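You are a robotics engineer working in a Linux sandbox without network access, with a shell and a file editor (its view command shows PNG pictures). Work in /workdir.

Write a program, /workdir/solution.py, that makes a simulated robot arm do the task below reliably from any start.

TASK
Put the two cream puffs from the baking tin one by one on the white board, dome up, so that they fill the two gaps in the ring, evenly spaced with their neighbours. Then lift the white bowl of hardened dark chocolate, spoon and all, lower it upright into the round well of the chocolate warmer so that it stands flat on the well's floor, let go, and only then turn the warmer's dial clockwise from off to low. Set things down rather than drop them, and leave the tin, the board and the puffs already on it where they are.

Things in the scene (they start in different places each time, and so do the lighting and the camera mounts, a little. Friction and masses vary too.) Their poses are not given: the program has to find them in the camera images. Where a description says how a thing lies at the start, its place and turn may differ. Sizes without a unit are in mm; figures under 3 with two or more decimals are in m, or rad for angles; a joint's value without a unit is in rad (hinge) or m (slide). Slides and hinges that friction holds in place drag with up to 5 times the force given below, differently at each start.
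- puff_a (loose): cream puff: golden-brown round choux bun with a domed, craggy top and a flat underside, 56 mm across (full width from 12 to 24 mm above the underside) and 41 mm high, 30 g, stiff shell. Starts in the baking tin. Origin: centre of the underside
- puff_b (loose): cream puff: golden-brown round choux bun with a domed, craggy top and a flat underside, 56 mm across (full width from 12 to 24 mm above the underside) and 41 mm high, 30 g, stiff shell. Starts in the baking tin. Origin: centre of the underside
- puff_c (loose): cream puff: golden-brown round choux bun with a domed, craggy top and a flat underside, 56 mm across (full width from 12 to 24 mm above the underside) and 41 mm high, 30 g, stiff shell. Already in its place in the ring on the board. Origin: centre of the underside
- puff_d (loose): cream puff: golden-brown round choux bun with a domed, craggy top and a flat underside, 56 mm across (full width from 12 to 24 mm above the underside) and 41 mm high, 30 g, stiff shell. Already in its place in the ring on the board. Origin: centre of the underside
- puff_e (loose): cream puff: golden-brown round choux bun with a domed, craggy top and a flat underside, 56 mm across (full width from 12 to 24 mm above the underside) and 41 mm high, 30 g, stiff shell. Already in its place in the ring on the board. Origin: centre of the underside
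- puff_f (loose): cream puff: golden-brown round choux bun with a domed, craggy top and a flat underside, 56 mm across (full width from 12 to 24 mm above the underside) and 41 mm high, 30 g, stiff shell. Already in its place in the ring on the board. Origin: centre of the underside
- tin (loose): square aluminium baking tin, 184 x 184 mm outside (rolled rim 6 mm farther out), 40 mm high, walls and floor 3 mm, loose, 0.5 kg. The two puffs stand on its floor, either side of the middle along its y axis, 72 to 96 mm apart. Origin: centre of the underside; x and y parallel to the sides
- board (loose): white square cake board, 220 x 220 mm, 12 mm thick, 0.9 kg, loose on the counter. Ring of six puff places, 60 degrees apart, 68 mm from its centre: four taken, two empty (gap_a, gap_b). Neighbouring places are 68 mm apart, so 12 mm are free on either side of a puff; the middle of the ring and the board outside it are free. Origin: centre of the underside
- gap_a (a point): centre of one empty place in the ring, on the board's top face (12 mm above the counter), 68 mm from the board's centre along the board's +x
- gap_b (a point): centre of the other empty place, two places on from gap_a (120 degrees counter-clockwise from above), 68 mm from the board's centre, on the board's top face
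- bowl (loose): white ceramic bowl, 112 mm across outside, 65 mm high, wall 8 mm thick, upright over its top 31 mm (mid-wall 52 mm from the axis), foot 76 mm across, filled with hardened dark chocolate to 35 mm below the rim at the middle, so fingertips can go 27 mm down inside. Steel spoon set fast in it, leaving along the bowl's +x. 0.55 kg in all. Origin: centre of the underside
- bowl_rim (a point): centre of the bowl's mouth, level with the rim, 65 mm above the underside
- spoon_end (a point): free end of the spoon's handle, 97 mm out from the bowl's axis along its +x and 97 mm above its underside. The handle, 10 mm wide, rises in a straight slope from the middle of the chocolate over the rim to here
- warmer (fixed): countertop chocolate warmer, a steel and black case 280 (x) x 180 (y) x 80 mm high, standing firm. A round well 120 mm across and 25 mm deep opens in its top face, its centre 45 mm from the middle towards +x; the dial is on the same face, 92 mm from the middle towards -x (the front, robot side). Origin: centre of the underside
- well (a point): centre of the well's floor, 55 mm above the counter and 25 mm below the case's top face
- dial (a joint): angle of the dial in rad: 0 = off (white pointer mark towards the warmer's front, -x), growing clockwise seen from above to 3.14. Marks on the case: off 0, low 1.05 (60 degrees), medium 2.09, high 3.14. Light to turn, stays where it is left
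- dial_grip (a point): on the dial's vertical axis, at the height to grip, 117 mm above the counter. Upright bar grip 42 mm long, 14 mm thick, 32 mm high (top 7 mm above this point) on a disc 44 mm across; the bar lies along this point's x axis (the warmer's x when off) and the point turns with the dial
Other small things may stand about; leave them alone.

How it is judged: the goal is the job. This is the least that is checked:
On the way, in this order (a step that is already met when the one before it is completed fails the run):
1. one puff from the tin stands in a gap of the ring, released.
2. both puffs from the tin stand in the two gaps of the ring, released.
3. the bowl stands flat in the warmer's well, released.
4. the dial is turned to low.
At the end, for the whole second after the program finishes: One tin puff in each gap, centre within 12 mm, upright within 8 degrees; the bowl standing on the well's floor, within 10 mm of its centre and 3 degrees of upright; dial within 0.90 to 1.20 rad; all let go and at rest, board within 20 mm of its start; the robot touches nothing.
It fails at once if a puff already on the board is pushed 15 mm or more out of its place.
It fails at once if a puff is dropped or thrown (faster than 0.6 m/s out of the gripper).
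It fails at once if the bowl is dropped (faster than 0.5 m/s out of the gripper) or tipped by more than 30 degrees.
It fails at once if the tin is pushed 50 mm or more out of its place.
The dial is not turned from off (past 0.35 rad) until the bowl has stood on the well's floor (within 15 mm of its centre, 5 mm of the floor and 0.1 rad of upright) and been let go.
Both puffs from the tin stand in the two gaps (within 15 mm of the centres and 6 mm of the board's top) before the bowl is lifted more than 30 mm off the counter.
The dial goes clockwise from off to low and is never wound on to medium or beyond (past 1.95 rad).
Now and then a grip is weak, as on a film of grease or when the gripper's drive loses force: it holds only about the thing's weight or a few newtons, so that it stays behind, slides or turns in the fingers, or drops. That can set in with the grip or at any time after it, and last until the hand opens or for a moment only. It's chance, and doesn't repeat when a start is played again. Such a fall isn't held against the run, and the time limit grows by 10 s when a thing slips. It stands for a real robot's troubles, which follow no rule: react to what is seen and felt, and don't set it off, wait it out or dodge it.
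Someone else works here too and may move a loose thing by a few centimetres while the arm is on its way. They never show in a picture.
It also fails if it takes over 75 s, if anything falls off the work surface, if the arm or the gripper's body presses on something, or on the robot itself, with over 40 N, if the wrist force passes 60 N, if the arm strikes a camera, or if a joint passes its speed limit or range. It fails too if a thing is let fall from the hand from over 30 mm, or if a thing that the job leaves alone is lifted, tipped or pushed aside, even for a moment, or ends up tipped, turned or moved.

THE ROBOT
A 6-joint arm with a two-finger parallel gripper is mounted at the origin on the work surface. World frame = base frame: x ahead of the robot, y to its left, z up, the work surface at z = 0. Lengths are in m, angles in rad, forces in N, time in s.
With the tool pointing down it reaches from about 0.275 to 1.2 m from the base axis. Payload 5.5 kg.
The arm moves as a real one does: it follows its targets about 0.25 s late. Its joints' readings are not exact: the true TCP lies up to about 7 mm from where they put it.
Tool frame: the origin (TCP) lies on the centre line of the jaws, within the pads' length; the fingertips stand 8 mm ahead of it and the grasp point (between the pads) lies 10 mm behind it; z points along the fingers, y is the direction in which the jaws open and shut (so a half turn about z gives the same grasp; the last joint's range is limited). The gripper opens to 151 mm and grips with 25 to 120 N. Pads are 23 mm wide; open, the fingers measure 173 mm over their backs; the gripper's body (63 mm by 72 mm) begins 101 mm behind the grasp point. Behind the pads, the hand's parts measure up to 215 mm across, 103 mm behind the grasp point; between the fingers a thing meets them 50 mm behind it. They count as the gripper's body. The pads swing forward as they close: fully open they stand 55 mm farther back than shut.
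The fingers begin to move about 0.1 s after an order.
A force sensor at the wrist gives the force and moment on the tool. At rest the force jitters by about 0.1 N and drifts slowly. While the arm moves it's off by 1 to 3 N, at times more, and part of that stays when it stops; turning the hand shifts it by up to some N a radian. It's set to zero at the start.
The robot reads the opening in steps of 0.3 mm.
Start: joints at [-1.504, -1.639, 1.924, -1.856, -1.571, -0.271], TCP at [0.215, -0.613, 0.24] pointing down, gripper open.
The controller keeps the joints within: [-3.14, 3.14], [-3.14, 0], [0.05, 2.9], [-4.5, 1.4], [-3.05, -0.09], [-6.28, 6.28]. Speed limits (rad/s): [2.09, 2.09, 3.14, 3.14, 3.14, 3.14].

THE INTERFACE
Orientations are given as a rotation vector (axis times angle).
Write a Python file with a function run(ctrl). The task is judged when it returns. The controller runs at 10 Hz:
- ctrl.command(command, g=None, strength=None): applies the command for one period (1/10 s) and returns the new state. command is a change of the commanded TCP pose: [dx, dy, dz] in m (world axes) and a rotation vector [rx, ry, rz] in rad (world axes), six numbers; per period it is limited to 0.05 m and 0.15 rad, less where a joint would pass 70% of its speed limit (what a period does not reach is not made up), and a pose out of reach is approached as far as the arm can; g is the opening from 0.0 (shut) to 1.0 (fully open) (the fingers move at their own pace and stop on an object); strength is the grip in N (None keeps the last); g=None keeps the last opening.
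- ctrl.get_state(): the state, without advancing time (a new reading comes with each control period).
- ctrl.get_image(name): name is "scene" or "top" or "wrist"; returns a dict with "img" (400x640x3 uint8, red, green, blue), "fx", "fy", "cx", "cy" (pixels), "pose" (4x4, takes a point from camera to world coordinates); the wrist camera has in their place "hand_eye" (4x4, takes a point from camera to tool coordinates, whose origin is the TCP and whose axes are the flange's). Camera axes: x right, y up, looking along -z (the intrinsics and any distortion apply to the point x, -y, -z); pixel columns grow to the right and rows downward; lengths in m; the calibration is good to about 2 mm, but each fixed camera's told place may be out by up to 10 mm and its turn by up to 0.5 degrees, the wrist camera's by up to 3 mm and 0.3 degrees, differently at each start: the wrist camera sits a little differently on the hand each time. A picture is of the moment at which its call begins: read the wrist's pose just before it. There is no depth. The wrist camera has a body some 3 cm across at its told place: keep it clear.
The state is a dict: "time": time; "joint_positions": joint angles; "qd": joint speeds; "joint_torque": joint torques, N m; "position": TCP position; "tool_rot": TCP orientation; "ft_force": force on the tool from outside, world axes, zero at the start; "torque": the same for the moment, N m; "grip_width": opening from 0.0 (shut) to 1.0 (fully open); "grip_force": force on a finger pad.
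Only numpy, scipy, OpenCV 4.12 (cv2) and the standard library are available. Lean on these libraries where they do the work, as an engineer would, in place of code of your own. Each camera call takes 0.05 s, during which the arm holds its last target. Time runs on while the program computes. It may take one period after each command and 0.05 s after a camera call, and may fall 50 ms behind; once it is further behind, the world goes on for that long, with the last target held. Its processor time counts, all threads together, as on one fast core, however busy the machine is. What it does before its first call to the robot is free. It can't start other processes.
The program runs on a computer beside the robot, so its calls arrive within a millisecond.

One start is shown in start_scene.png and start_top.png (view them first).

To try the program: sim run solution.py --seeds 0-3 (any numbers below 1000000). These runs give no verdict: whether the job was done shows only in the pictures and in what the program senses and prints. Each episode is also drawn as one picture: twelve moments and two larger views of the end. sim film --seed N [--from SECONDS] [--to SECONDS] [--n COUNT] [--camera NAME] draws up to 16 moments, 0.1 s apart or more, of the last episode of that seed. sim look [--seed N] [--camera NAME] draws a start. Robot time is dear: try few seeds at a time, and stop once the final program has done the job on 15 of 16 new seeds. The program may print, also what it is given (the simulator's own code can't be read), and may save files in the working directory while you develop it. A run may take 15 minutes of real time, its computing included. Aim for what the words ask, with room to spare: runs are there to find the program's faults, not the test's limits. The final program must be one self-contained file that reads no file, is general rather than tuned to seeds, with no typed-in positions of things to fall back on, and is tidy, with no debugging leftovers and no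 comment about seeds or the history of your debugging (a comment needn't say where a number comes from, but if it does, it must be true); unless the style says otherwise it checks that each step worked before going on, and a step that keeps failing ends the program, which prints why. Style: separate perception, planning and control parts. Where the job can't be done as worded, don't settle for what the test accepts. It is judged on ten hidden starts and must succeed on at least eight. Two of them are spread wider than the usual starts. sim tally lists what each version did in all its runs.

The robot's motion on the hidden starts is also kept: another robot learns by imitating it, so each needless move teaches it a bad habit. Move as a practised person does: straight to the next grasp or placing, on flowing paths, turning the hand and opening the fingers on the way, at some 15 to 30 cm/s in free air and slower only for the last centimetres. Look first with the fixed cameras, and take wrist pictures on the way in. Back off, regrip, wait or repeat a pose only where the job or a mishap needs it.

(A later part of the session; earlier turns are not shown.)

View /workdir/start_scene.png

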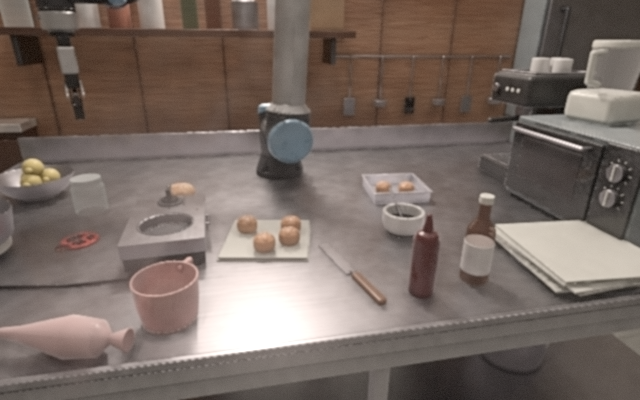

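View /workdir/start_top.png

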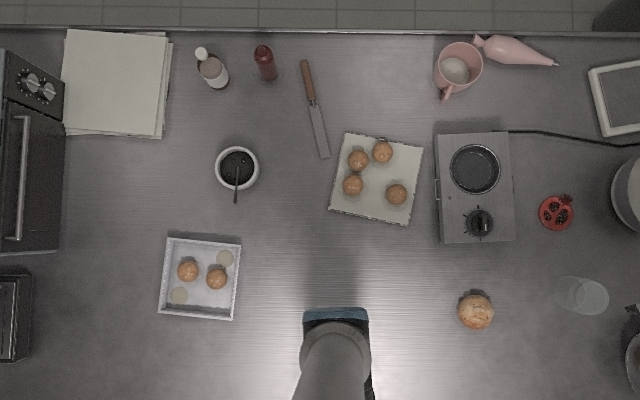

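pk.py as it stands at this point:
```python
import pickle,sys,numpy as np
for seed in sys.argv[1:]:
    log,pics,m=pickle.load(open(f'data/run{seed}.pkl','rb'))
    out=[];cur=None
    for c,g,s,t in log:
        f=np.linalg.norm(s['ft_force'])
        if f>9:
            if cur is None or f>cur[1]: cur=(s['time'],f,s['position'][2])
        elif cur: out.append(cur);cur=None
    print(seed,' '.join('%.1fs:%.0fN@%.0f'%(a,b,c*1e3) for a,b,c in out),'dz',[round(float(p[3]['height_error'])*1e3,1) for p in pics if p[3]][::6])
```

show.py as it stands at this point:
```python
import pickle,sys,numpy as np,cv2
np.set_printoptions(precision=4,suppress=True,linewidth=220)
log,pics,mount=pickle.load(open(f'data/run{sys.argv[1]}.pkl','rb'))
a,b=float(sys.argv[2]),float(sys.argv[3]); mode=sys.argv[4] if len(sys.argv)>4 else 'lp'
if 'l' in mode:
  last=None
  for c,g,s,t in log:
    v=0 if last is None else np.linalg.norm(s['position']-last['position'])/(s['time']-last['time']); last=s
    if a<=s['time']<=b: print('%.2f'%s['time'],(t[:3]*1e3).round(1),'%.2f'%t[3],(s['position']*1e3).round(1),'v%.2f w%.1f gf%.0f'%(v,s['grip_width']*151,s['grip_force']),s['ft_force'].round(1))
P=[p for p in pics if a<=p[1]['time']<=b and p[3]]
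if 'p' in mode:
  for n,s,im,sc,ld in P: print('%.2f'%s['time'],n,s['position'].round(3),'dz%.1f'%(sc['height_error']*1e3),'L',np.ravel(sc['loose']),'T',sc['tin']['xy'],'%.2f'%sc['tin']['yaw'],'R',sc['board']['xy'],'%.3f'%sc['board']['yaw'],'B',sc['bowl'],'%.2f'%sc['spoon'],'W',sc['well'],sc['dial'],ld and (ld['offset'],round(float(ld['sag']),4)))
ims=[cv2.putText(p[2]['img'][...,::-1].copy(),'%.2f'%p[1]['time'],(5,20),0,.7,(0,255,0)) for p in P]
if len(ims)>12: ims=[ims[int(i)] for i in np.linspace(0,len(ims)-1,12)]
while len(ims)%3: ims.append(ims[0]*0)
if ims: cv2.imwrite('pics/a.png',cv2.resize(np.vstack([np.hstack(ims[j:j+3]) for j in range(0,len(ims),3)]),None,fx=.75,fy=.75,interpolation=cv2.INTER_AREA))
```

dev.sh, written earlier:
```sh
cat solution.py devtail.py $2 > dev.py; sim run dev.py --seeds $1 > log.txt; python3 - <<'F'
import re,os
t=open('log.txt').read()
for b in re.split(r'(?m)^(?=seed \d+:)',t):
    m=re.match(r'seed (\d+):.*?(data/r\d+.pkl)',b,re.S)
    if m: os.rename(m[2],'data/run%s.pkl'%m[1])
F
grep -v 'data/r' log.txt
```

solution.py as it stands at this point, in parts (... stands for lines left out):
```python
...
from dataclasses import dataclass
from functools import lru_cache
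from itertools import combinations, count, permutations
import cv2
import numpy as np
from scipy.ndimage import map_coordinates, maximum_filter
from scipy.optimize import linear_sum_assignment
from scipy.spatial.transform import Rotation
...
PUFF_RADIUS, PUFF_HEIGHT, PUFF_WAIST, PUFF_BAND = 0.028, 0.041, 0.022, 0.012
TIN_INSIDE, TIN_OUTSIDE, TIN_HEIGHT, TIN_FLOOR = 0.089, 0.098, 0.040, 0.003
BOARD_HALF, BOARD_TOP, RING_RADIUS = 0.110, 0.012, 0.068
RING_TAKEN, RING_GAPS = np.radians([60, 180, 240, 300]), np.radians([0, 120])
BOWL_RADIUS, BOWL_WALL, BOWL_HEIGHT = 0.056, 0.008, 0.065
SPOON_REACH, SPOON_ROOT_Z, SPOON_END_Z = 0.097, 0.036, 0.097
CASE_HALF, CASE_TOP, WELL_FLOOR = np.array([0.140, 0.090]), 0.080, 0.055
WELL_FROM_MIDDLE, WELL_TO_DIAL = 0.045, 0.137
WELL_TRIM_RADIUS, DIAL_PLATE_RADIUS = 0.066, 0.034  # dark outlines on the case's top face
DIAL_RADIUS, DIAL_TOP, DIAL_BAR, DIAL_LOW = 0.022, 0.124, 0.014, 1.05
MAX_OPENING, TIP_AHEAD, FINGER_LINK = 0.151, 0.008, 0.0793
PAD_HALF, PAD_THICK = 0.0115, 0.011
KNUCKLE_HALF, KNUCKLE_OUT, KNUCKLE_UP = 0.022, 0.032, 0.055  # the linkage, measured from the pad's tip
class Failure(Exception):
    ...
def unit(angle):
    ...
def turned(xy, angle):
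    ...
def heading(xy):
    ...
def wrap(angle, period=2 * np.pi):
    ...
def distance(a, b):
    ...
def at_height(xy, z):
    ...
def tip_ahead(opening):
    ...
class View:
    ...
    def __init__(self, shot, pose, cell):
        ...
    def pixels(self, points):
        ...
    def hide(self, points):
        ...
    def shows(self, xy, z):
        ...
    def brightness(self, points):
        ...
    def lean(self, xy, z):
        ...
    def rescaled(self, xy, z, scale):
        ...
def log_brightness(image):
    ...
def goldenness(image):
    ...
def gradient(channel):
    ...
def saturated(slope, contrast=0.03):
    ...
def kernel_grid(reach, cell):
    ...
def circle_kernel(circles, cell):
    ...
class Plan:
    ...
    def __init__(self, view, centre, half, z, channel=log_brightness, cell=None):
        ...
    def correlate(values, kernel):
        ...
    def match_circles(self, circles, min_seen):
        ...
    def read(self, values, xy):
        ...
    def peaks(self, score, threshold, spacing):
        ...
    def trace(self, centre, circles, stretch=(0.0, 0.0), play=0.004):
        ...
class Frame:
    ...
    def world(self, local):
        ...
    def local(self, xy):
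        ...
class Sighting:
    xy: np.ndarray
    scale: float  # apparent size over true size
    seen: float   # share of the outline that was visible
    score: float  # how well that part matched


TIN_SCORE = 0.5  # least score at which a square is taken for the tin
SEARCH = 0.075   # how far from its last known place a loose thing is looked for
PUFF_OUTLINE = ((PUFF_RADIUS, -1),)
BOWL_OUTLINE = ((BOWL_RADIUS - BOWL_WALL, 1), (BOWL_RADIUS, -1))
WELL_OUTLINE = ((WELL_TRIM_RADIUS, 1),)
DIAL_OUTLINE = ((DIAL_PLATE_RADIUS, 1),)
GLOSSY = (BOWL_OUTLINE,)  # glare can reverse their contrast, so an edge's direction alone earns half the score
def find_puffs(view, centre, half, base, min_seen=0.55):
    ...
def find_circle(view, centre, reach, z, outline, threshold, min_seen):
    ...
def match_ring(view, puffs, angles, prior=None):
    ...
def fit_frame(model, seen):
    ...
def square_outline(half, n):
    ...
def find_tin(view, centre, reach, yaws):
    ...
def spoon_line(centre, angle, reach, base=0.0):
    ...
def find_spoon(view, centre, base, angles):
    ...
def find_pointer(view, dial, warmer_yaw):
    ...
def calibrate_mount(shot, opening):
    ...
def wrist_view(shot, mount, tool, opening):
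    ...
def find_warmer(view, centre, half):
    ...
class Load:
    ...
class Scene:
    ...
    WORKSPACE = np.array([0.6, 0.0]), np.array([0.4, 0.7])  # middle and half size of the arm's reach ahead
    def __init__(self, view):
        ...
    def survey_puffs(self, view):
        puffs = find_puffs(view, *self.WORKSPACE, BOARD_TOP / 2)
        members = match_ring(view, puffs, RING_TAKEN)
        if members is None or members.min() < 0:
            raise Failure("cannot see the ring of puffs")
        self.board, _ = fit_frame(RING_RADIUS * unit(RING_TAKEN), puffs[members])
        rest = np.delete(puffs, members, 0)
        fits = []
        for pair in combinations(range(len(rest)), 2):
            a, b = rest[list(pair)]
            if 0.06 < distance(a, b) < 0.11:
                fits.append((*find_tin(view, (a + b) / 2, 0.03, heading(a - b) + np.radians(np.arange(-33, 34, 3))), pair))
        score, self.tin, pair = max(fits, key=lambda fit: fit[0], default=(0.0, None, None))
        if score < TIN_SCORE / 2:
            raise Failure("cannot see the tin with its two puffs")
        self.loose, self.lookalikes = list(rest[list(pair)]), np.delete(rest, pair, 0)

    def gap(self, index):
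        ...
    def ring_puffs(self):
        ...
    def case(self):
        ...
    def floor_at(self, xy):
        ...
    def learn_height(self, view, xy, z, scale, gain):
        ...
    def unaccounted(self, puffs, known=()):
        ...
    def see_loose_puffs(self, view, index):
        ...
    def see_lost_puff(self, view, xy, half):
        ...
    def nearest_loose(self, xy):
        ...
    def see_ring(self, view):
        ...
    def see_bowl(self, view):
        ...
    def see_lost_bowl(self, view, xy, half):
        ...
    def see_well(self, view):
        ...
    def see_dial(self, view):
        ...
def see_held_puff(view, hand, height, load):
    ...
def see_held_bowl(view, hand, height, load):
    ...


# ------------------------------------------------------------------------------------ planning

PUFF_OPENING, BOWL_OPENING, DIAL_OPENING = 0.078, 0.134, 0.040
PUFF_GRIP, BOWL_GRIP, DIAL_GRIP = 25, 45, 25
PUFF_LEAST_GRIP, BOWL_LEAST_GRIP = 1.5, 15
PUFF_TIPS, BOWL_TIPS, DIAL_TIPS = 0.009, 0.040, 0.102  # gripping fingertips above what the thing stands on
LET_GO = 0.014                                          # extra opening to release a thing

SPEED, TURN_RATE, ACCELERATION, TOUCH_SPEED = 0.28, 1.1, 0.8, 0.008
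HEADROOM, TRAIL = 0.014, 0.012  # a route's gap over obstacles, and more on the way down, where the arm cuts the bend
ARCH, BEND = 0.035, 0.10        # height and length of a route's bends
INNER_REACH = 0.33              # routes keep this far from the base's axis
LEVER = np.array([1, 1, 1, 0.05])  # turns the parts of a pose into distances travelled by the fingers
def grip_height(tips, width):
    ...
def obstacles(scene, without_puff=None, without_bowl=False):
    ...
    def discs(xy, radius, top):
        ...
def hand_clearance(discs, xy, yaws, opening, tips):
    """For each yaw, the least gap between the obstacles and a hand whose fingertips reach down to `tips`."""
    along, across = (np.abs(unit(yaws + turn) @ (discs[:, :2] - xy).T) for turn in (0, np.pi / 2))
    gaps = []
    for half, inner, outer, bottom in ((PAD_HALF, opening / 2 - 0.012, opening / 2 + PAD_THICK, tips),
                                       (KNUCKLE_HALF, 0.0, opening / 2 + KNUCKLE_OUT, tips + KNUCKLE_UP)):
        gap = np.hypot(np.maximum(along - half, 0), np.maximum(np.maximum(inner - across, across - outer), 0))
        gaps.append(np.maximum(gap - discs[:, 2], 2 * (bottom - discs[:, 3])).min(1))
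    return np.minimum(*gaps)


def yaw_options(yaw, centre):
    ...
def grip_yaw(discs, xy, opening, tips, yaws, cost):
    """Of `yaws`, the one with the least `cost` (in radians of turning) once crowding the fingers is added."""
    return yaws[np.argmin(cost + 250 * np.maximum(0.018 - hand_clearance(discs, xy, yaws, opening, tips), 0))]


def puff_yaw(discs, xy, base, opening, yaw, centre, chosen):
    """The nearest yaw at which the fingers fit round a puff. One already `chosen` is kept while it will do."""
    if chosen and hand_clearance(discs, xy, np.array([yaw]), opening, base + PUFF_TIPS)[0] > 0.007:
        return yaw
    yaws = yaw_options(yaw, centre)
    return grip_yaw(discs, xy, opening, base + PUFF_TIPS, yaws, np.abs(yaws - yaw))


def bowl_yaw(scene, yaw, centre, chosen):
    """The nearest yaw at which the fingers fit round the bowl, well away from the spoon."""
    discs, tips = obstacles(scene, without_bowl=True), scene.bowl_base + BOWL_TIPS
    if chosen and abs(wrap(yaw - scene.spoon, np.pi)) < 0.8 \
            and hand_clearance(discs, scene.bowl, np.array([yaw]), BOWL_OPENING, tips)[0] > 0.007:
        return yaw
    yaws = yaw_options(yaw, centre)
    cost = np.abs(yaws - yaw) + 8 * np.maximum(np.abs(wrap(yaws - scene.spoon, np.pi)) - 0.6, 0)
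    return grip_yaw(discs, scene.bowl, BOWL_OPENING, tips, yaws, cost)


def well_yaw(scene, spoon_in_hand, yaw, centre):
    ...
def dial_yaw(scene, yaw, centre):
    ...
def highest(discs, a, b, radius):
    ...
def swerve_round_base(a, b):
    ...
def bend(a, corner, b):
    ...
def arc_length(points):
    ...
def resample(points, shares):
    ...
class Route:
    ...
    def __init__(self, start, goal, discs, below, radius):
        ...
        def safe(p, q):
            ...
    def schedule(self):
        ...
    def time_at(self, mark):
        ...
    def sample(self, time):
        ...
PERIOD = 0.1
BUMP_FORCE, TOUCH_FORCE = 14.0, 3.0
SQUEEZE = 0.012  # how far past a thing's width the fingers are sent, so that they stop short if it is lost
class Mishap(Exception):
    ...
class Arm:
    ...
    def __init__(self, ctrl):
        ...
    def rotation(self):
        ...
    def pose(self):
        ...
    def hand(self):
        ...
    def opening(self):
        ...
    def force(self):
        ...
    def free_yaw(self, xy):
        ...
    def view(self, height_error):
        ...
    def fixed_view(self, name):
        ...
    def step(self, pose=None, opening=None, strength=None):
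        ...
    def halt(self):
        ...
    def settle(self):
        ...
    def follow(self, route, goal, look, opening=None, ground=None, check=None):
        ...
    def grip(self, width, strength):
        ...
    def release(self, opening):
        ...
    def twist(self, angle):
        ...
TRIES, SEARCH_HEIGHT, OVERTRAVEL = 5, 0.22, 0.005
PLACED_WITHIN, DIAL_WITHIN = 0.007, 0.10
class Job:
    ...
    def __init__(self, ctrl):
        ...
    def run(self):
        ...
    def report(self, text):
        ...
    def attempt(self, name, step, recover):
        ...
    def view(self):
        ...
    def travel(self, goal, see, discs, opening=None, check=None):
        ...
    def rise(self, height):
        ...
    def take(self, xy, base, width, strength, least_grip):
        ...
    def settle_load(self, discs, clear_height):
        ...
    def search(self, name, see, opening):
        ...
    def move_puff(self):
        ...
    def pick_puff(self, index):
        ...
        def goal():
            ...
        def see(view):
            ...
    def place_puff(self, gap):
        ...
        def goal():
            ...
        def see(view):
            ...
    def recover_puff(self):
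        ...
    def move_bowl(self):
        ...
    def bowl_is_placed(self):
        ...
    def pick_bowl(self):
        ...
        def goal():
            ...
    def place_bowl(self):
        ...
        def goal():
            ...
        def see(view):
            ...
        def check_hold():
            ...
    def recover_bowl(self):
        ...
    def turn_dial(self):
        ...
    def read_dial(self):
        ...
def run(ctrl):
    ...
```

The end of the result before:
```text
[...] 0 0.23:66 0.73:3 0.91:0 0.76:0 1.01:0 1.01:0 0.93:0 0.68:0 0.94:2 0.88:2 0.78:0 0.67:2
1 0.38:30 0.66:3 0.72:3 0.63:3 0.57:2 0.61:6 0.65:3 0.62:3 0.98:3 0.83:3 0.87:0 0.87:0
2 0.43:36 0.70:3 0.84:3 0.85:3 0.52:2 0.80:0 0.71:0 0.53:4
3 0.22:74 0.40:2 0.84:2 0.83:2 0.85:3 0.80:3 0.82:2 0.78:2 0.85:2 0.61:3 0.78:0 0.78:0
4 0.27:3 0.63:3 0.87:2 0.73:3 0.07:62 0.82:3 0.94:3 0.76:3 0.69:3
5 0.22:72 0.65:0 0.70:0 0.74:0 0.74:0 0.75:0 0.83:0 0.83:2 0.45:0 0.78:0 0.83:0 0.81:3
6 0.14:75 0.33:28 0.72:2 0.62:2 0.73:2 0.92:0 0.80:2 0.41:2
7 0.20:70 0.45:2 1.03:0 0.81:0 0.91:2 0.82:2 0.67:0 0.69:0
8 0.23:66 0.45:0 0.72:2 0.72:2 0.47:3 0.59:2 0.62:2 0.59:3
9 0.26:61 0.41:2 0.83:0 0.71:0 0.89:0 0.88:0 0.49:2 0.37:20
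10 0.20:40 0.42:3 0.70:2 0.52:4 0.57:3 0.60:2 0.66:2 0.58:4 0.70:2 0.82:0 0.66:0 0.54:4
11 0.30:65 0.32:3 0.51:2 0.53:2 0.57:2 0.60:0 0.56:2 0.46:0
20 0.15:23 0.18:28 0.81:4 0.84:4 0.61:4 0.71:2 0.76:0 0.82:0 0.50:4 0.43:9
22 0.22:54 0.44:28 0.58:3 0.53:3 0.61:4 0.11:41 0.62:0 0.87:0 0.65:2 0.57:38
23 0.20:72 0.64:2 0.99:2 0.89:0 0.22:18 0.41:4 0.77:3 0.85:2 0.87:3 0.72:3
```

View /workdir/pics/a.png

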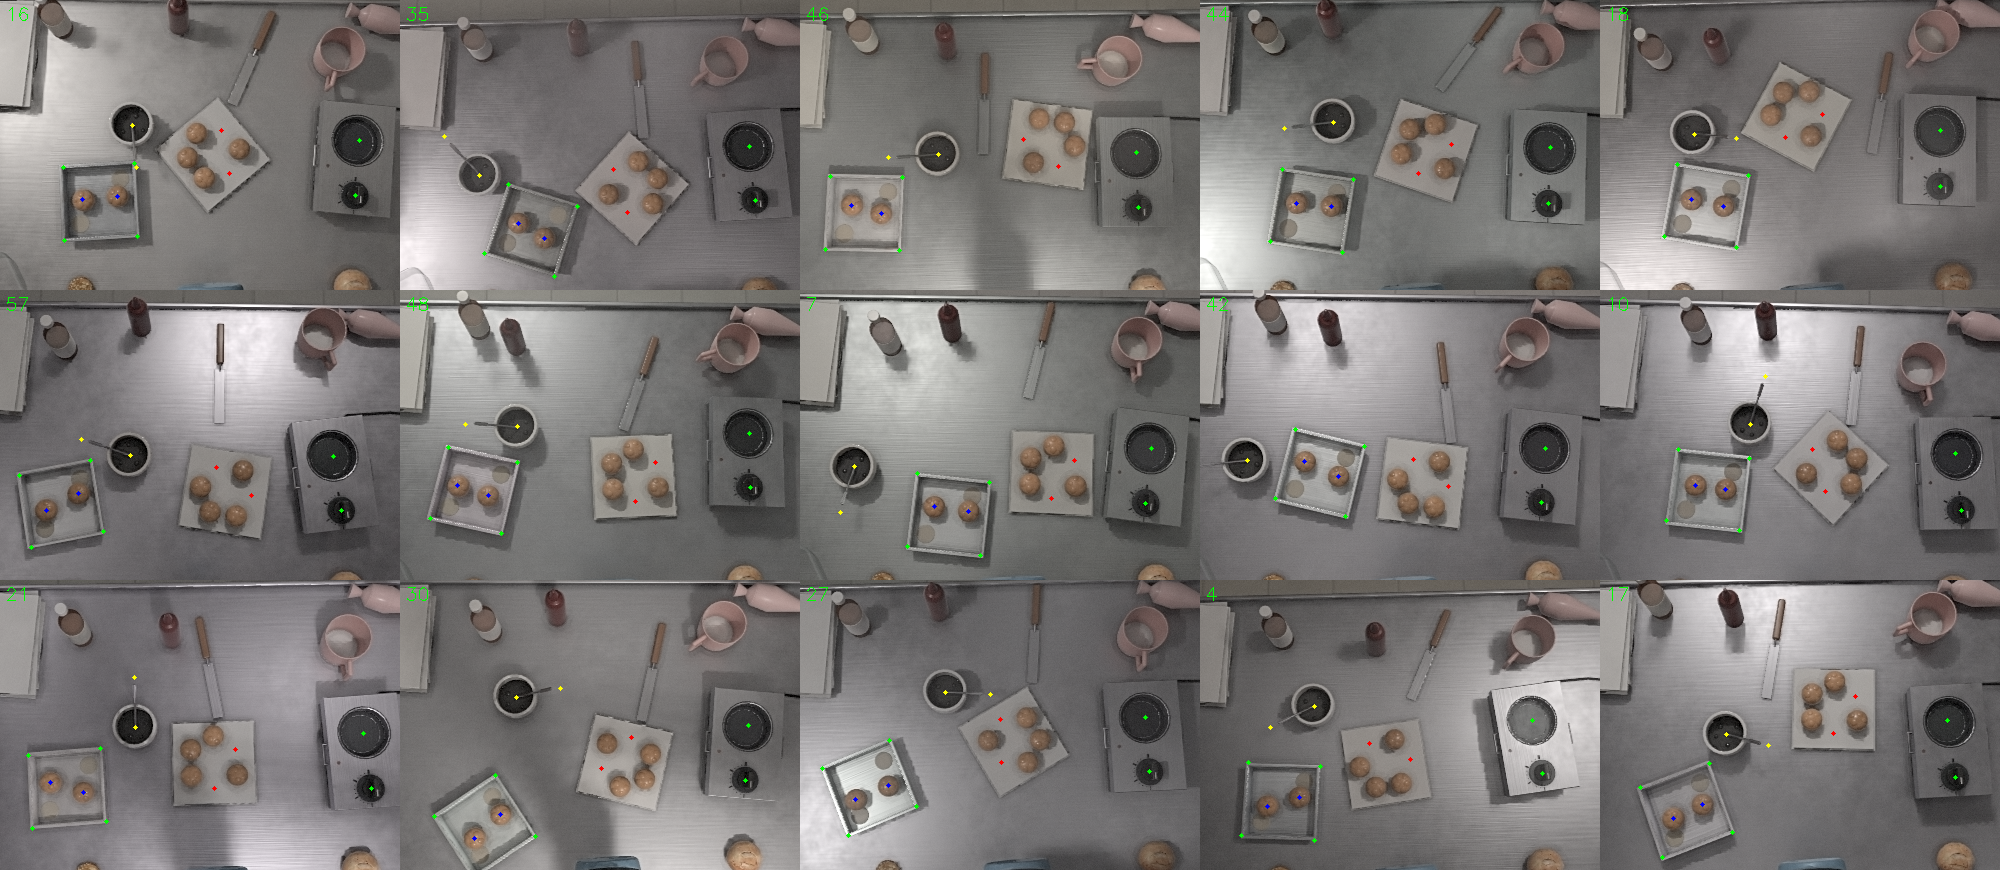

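```bash
cd /workdir; python3 - <<'E'
s=open('solution.py').read()
def rep(a,b):
    global s
    assert s.count(a)>=1,a
    s=s.replace(a,b)
def cut(a,b,new):
    global s
    i=s.index(a);j=s.index(b,i) if b else len(s); s=s[:i]+new+s[j:]
rep("TIN_SCORE = 0.5 ","TIN_SCORE = 0.55 ")
rep("= 0.009, 0.040, 0.102","= 0.011, 0.040, 0.102")
rep('"""For each yaw, the least gap between the obstacles and a hand whose fingertips reach down to `tips`."""','"""Per yaw, the least gaps from the obstacles to the pads and to the linkage, with the fingertips at `tips`."""')
rep("    return np.minimum(*gaps)\n","    return np.array(gaps)\n")
rep('''    return yaws[np.argmin(cost + 250 * np.maximum(0.018 - hand_clearance(discs, xy, yaws, opening, tips), 0))]''',
'''    pads, linkage = hand_clearance(discs, xy, yaws, opening, tips)
    return yaws[np.argmin(cost + 250 * np.maximum(0.018 - pads, 0) + 150 * np.maximum(0.014 - linkage, 0))]''')
rep("base + PUFF_TIPS)[0] > 0.007","base + PUFF_TIPS).min() > 0.007");rep("tips)[0] > 0.007","tips).min() > 0.007")
rep('''                fits.append((*find_tin(view, (a + b) / 2, 0.03, heading(a - b) + np.radians(np.arange(-33, 34, 3))), pair))''','''                yaws = heading(a - b) + np.radians(np.arange(-33, 34, 3))
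                fits.append((*find_tin(view, (a + b) / 2, 0.03, yaws), pair))''')
open('solution.py','w').write(s)
E
for s in 134 117 114 151 136 127; do bash dev.sh $s | grep -v '^1 run'; done; python3 pk.py 134 117 114 151 136 127
```

```text
seed 134: ran (32.7 s, 0.3 s of it while the program computed)
  peaks (forces smoothed over 0.04 s; joint_speed as a share of its limit): {'wrist_N': 52.96, 'joint_speed': 0.42}; upsets: ['bowl was moved 31 mm at 4.6 s']
  printed:
     10.0 s: puff stands 0.3 mm from the middle of its gap
     18.3 s: puff stands 2.0 mm from the middle of its gap
     25.8 s: bowl stands 0.3 mm from the middle of the well
     31.2 s: dial stands at 1.05 rad
seed 134 drawn, picture: /workdir/pics/film_54_134.png
seed 117: ran (31.9 s, 0.3 s of it while the program computed)
  peaks (forces smoothed over 0.04 s; joint_speed as a share of its limit): {'wrist_N': 21.21, 'joint_speed': 0.37}; upsets: ['bowl was moved 29 mm at 3.3 s']
  printed:
      9.2 s: puff stands 3.0 mm from the middle of its gap
     17.5 s: puff stands 1.1 mm from the middle of its gap
     25.2 s: bowl stands 0.8 mm from the middle of the well
     30.4 s: dial stands at 1.09 rad
seed 117 drawn, picture: /workdir/pics/film_55_117.png
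seed 114: ran (32.29 s, 0.19 s of it while the program computed)
  peaks (forces smoothed over 0.04 s; joint_speed as a share of its limit): {'wrist_N': 25.77, 'joint_speed': 0.37}
  printed:
      9.1 s: puff stands 1.3 mm from the middle of its gap
     12.6 s: placing a puff: the grip has gone slack
     12.7 s: it slipped out of the fingers
     18.3 s: puff stands 0.9 mm from the middle of its gap
     25.5 s: bowl stands 0.8 mm from the middle of the well
     30.8 s: dial stands at 1.03 rad
seed 114 drawn, picture: /workdir/pics/film_56_114.png
seed 151: ran (29.99 s, 0.29 s of it while the program computed)
  peaks (forces smoothed over 0.04 s; joint_speed as a share of its limit): {'wrist_N': 19.01, 'joint_speed': 0.43}
  printed:
      8.5 s: puff stands 1.8 mm from the middle of its gap
     15.4 s: puff stands 2.8 mm from the middle of its gap
     23.2 s: bowl stands 1.3 mm from the middle of the well
     28.5 s: dial stands at 1.03 rad
seed 151 drawn, picture: /workdir/pics/film_57_151.png
seed 136: ran (31.83 s, 0.23 s of it while the program computed)
  peaks (forces smoothed over 0.04 s; joint_speed as a share of its limit): {'wrist_N': 20.19, 'joint_speed': 0.42}; upsets: ['bowl was moved 29 mm at 18.7 s']
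  printed:
      9.3 s: puff stands 0.8 mm from the middle of its gap
     17.0 s: puff stands 1.2 mm from the middle of its gap
     25.2 s: bowl stands 1.7 mm from the middle of the well
     30.3 s: dial stands at 1.03 rad
seed 136 drawn, picture: /workdir/pics/film_58_136.png
seed 127: ran (31.73 s, 0.18 s of it while the program computed)
  peaks (forces smoothed over 0.04 s; joint_speed as a share of its limit): {'wrist_N': 24.62, 'joint_speed': 0.36}
  printed:
      7.8 s: puff stands 1.4 mm from the middle of its gap
     14.4 s: puff stands 0.5 mm from the middle of its gap
     18.1 s: moving the bowl: it slipped out of the fingers
     25.0 s: bowl stands 0.7 mm from the middle of the well
     30.2 s: dial stands at 1.01 rad
seed 127 drawn, picture: /workdir/pics/film_59_127.png
134 9.7s:14N@26 18.0s:21N@28 18.3s:55N@27 21.6s:13N@28 25.5s:11N@83 29.5s:17N@109 dz [0.0, -1.2, -0.2, -1.8, 0.9, 0.9, 0.9]
117 8.8s:14N@27 17.2s:21N@32 20.9s:15N@32 24.9s:10N@87 27.9s:10N@114 28.4s:11N@114 dz [0.0, -4.5, -5.3, -4.6, -3.9, -3.9]
114 18.0s:13N@30 21.1s:13N@30 21.5s:9N@49 28.0s:28N@113 dz [0.0, -2.7, -2.7, -3.2, -3.5, -3.1, -3.1]
151 5.0s:10N@18 8.2s:14N@27 15.1s:17N@30 18.3s:16N@28 22.9s:9N@84 26.8s:20N@112 dz [0.0, -2.4, -2.8, -2.1, -1.6, -1.6, -1.6]
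136 9.0s:20N@26 16.7s:20N@30 20.5s:13N@28 28.4s:16N@112 dz [0.0, 0.0, -3.1, -2.2, -1.8, -1.8, -1.8]
127 7.5s:18N@27 10.5s:9N@20 14.1s:16N@30 17.5s:12N@27 20.6s:12N@26 27.4s:26N@111 dz [0.0, -0.0, -2.1, -1.3, 0.8, -0.7, -1.2, -1.2]
```

```bash
cd /workdir; python3 show.py 134 17.2 19 l; python3 show.py 127 17.3 19.5 l; python3 show.py 134 15.8 18.6 p | cut -c1-150
```

View /workdir/pics/a.png

```text
17.20 [ 552.3 -177.4   33.3] -0.08 [ 552.3 -177.5   43.1] v0.07 w54.5 gf26 [ 1.2  0.6 -0.3]
17.30 [ 552.3 -177.2   31.2] -0.08 [ 552.2 -177.5   38.7] v0.04 w54.5 gf26 [ 0.1  0.3 -0.1]
17.40 [ 552.3 -177.2   29.8] -0.08 [ 552.2 -177.3   35.3] v0.03 w54.5 gf26 [ 0.5 -0.  -0.6]
17.50 [ 552.3 -177.1   29. ] -0.08 [ 552.3 -177.3   32.8] v0.02 w54.5 gf26 [-0.1  0.2 -0. ]
17.60 [ 552.4 -177.1   28.2] -0.08 [ 552.2 -177.2   31. ] v0.02 w54.5 gf26 [-0.1  0.2  0.5]
17.70 [ 552.4 -177.1   27.4] -0.08 [ 552.3 -177.1   29.7] v0.01 w54.5 gf26 [-0.1 -0.1 -0. ]
17.80 [ 552.4 -177.1   26.6] -0.08 [ 552.3 -177.1   28.6] v0.01 w54.5 gf26 [0.3 0.7 0.3]
17.90 [ 552.4 -177.1   25.8] -0.08 [ 552.5 -177.1   27.9] v0.01 w54.5 gf27 [-1.2  6.6 11.7]
18.00 [ 552.5 -177.1   30.1] -0.08 [ 553.  -177.2   27.8] v0.01 w54.5 gf28 [-3.5 10.1 18.3]
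18.10 [ 552.5 -177.1   27.9] -0.08 [ 552.8 -177.1   28.1] v0.00 w54.5 gf28 [1.  1.6 1.8]
18.20 [ 552.5 -177.1   27.9] -0.08 [ 552.6 -177.1   28.1] v0.00 w54.5 gf28 [0.6 0.5 0.8]
18.30 [ 552.5 -177.1   27.9] -0.08 [ 552.5 -173.3   26.9] v0.04 w65.7 gf17 [16.4 52.5 -1. ]
18.45 [ 552.5 -177.1   33.9] -0.08 [ 552.4 -172.2   26.7] v0.01 w67.6 gf17 [17.4 46.8 -7.3]
18.55 [ 552.5 -177.1   47.9] -0.08 [ 551.7 -172.6   28.4] v0.02 w67.9 gf13 [  8.2  32.9 -10.4]
18.65 [ 552.5 -177.1   69.9] -0.08 [ 551.5 -175.1   35.5] v0.07 w68.4 gf0 [ 0.4  0.9 -1.9]
18.75 [ 552.5 -177.1   97.7] -0.08 [ 552.4 -177.    49. ] v0.14 w68.4 gf0 [ 1.7  0.3 -1.8]
18.85 [ 553.8 -171.7  123.3] -0.08 [ 552.9 -177.2   67.7] v0.19 w82.7 gf0 [ 0.9 -0.9 -1.9]
18.95 [ 557.5 -156.3  142.2] -0.08 [ 553.8 -175.3   89.8] v0.22 w98.9 gf0 [ 0.5 -0.6  1.1]
17.33 [622.1 212.7  26.2] -2.54 [622.1 212.9  27.3] v0.01 w134.1 gf0 [ 0.7 -0.1 -0.3]
17.43 [622.1 212.7  26.2] -2.54 [622.1 212.8  26.7] v0.01 w119.8 gf0 [ 1.  -0.  -0.9]
17.53 [622.1 212.7  26.2] -2.54 [622.9 212.9  27.3] v0.01 w110.9 gf60 [-2.7 -0.2 11.8]
17.63 [622.1 212.7  32.2] -2.54 [622.9 212.9  27.3] v0.00 w110.6 gf59 [2.3 1.1 4.1]
17.73 [622.1 212.7  46.2] -2.54 [622.  212.7  28.7] v0.02 w109.2 gf65 [ 0.2  0.1 -5.6]
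17.83 [622.1 212.7  68.2] -2.54 [621.6 212.6  34.7] v0.06 w109.5 gf30 [-0.8  0.1 -4.1]
17.93 [622.1 212.7  96. ] -2.54 [621.8 212.7  47.2] v0.12 w109.5 gf20 [-0.6  0.8 -2.6]
18.08 [622.  202.1 134.6] -2.56 [622.7 212.4  74.6] v0.18 w100.0 gf0 [ 1.  -0.5 -0.2]
18.18 [622.  202.1 134.6] -2.56 [623.  209.3  96.5] v0.22 w100.0 gf0 [ 2.7 -0.2  0.4]
18.28 [622.  202.1 134.6] -2.56 [623.3 206.2 114.6] v0.18 w100.0 gf0 [-0.1  0.4  0.6]
18.38 [622.  202.1 134.6] -2.56 [622.9 204.2 124.8] v0.10 w100.0 gf0 [0.5 0.3 0.1]
18.48 [622.  202.1 134.6] -2.56 [622.5 203.1 129.9] v0.05 w100.0 gf0 [ 0.4 -0.6  1.2]
18.58 [622.  202.1 134.6] -2.56 [622.2 202.6 132.4] v0.03 w100.0 gf0 [0.7 0.1 0.5]
18.68 [622.  202.1 134.6] -2.56 [622.1 202.3 133.6] v0.01 w100.0 gf0 [-0.2 -0.1  0.1]
18.78 [622.  202.1 134.6] -2.56 [622.1 202.2 134.1] v0.01 w114.3 gf0 [-0.3 -0.1 -0.2]
18.88 [622.  202.1 134.6] -2.56 [622.  202.2 134.4] v0.00 w129.9 gf0 [ 0.1 -0.1 -0.3]
18.98 [622.  202.1 134.6] -2.56 [622.  202.1 134.5] v0.00 w134.1 gf0 [ 0.3 -0.1 -0.4]
19.13 [622.  202.7 128.6] -2.56 [622.  202.2 134.4] v0.00 w134.1 gf0 [ 0.1 -0.5 -0. ]
19.23 [621.9 204.2 114.7] -2.56 [622.2 202.4 132.3] v0.02 w134.1 gf0 [0.2 0.3 0.7]
19.38 [622.  206.7  92. ] -2.56 [622.2 203.4 122.8] v0.06 w134.1 gf0 [0.1 0.5 2. ]
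19.48 [622.  211.6  86.4] -2.56 [622.4 204.7 111.9] v0.11 w134.1 gf0 [ 0.8  1.2 -0.3]
16.05 wrist [ 0.538 -0.022  0.129] dz-0.2 L [] T [0.4909 0.4031] 1.67 R [ 0.5619 -0.1086] -1.710 B [0.6414 0.1931] 2.86 W [ 0.5853 -0.332 ] [ 0.4482 -
16.30 wrist [ 0.545 -0.089  0.127] dz-1.9 L [] T [0.4909 0.4031] 1.67 R [ 0.5621 -0.1109] -1.696 B [0.6414 0.1931] 2.86 W [ 0.5853 -0.332 ] [ 0.4482 -
16.55 wrist [ 0.552 -0.149  0.114] dz-1.8 L [] T [0.4909 0.4031] 1.67 R [ 0.5612 -0.1105] -1.706 B [0.6414 0.1931] 2.86 W [ 0.5853 -0.332 ] [ 0.4482 -
16.80 wrist [ 0.553 -0.173  0.081] dz-1.8 L [] T [0.4909 0.4031] 1.67 R [ 0.561  -0.1107] -1.706 B [0.6414 0.1931] 2.86 W [ 0.5853 -0.332 ] [ 0.4482 -
17.05 wrist [ 0.553 -0.177  0.053] dz-1.8 L [] T [0.4909 0.4031] 1.67 R [ 0.5611 -0.1102] -1.706 B [0.6414 0.1931] 2.86 W [ 0.5853 -0.332 ] [ 0.4482 -
18.30 wrist [ 0.552 -0.173  0.027] dz-1.8 L [] T [0.4909 0.4031] 1.67 R [ 0.5615 -0.1097] -1.706 B [0.6414 0.1931] 2.86 W [ 0.5853 -0.332 ] [ 0.4482 -
```

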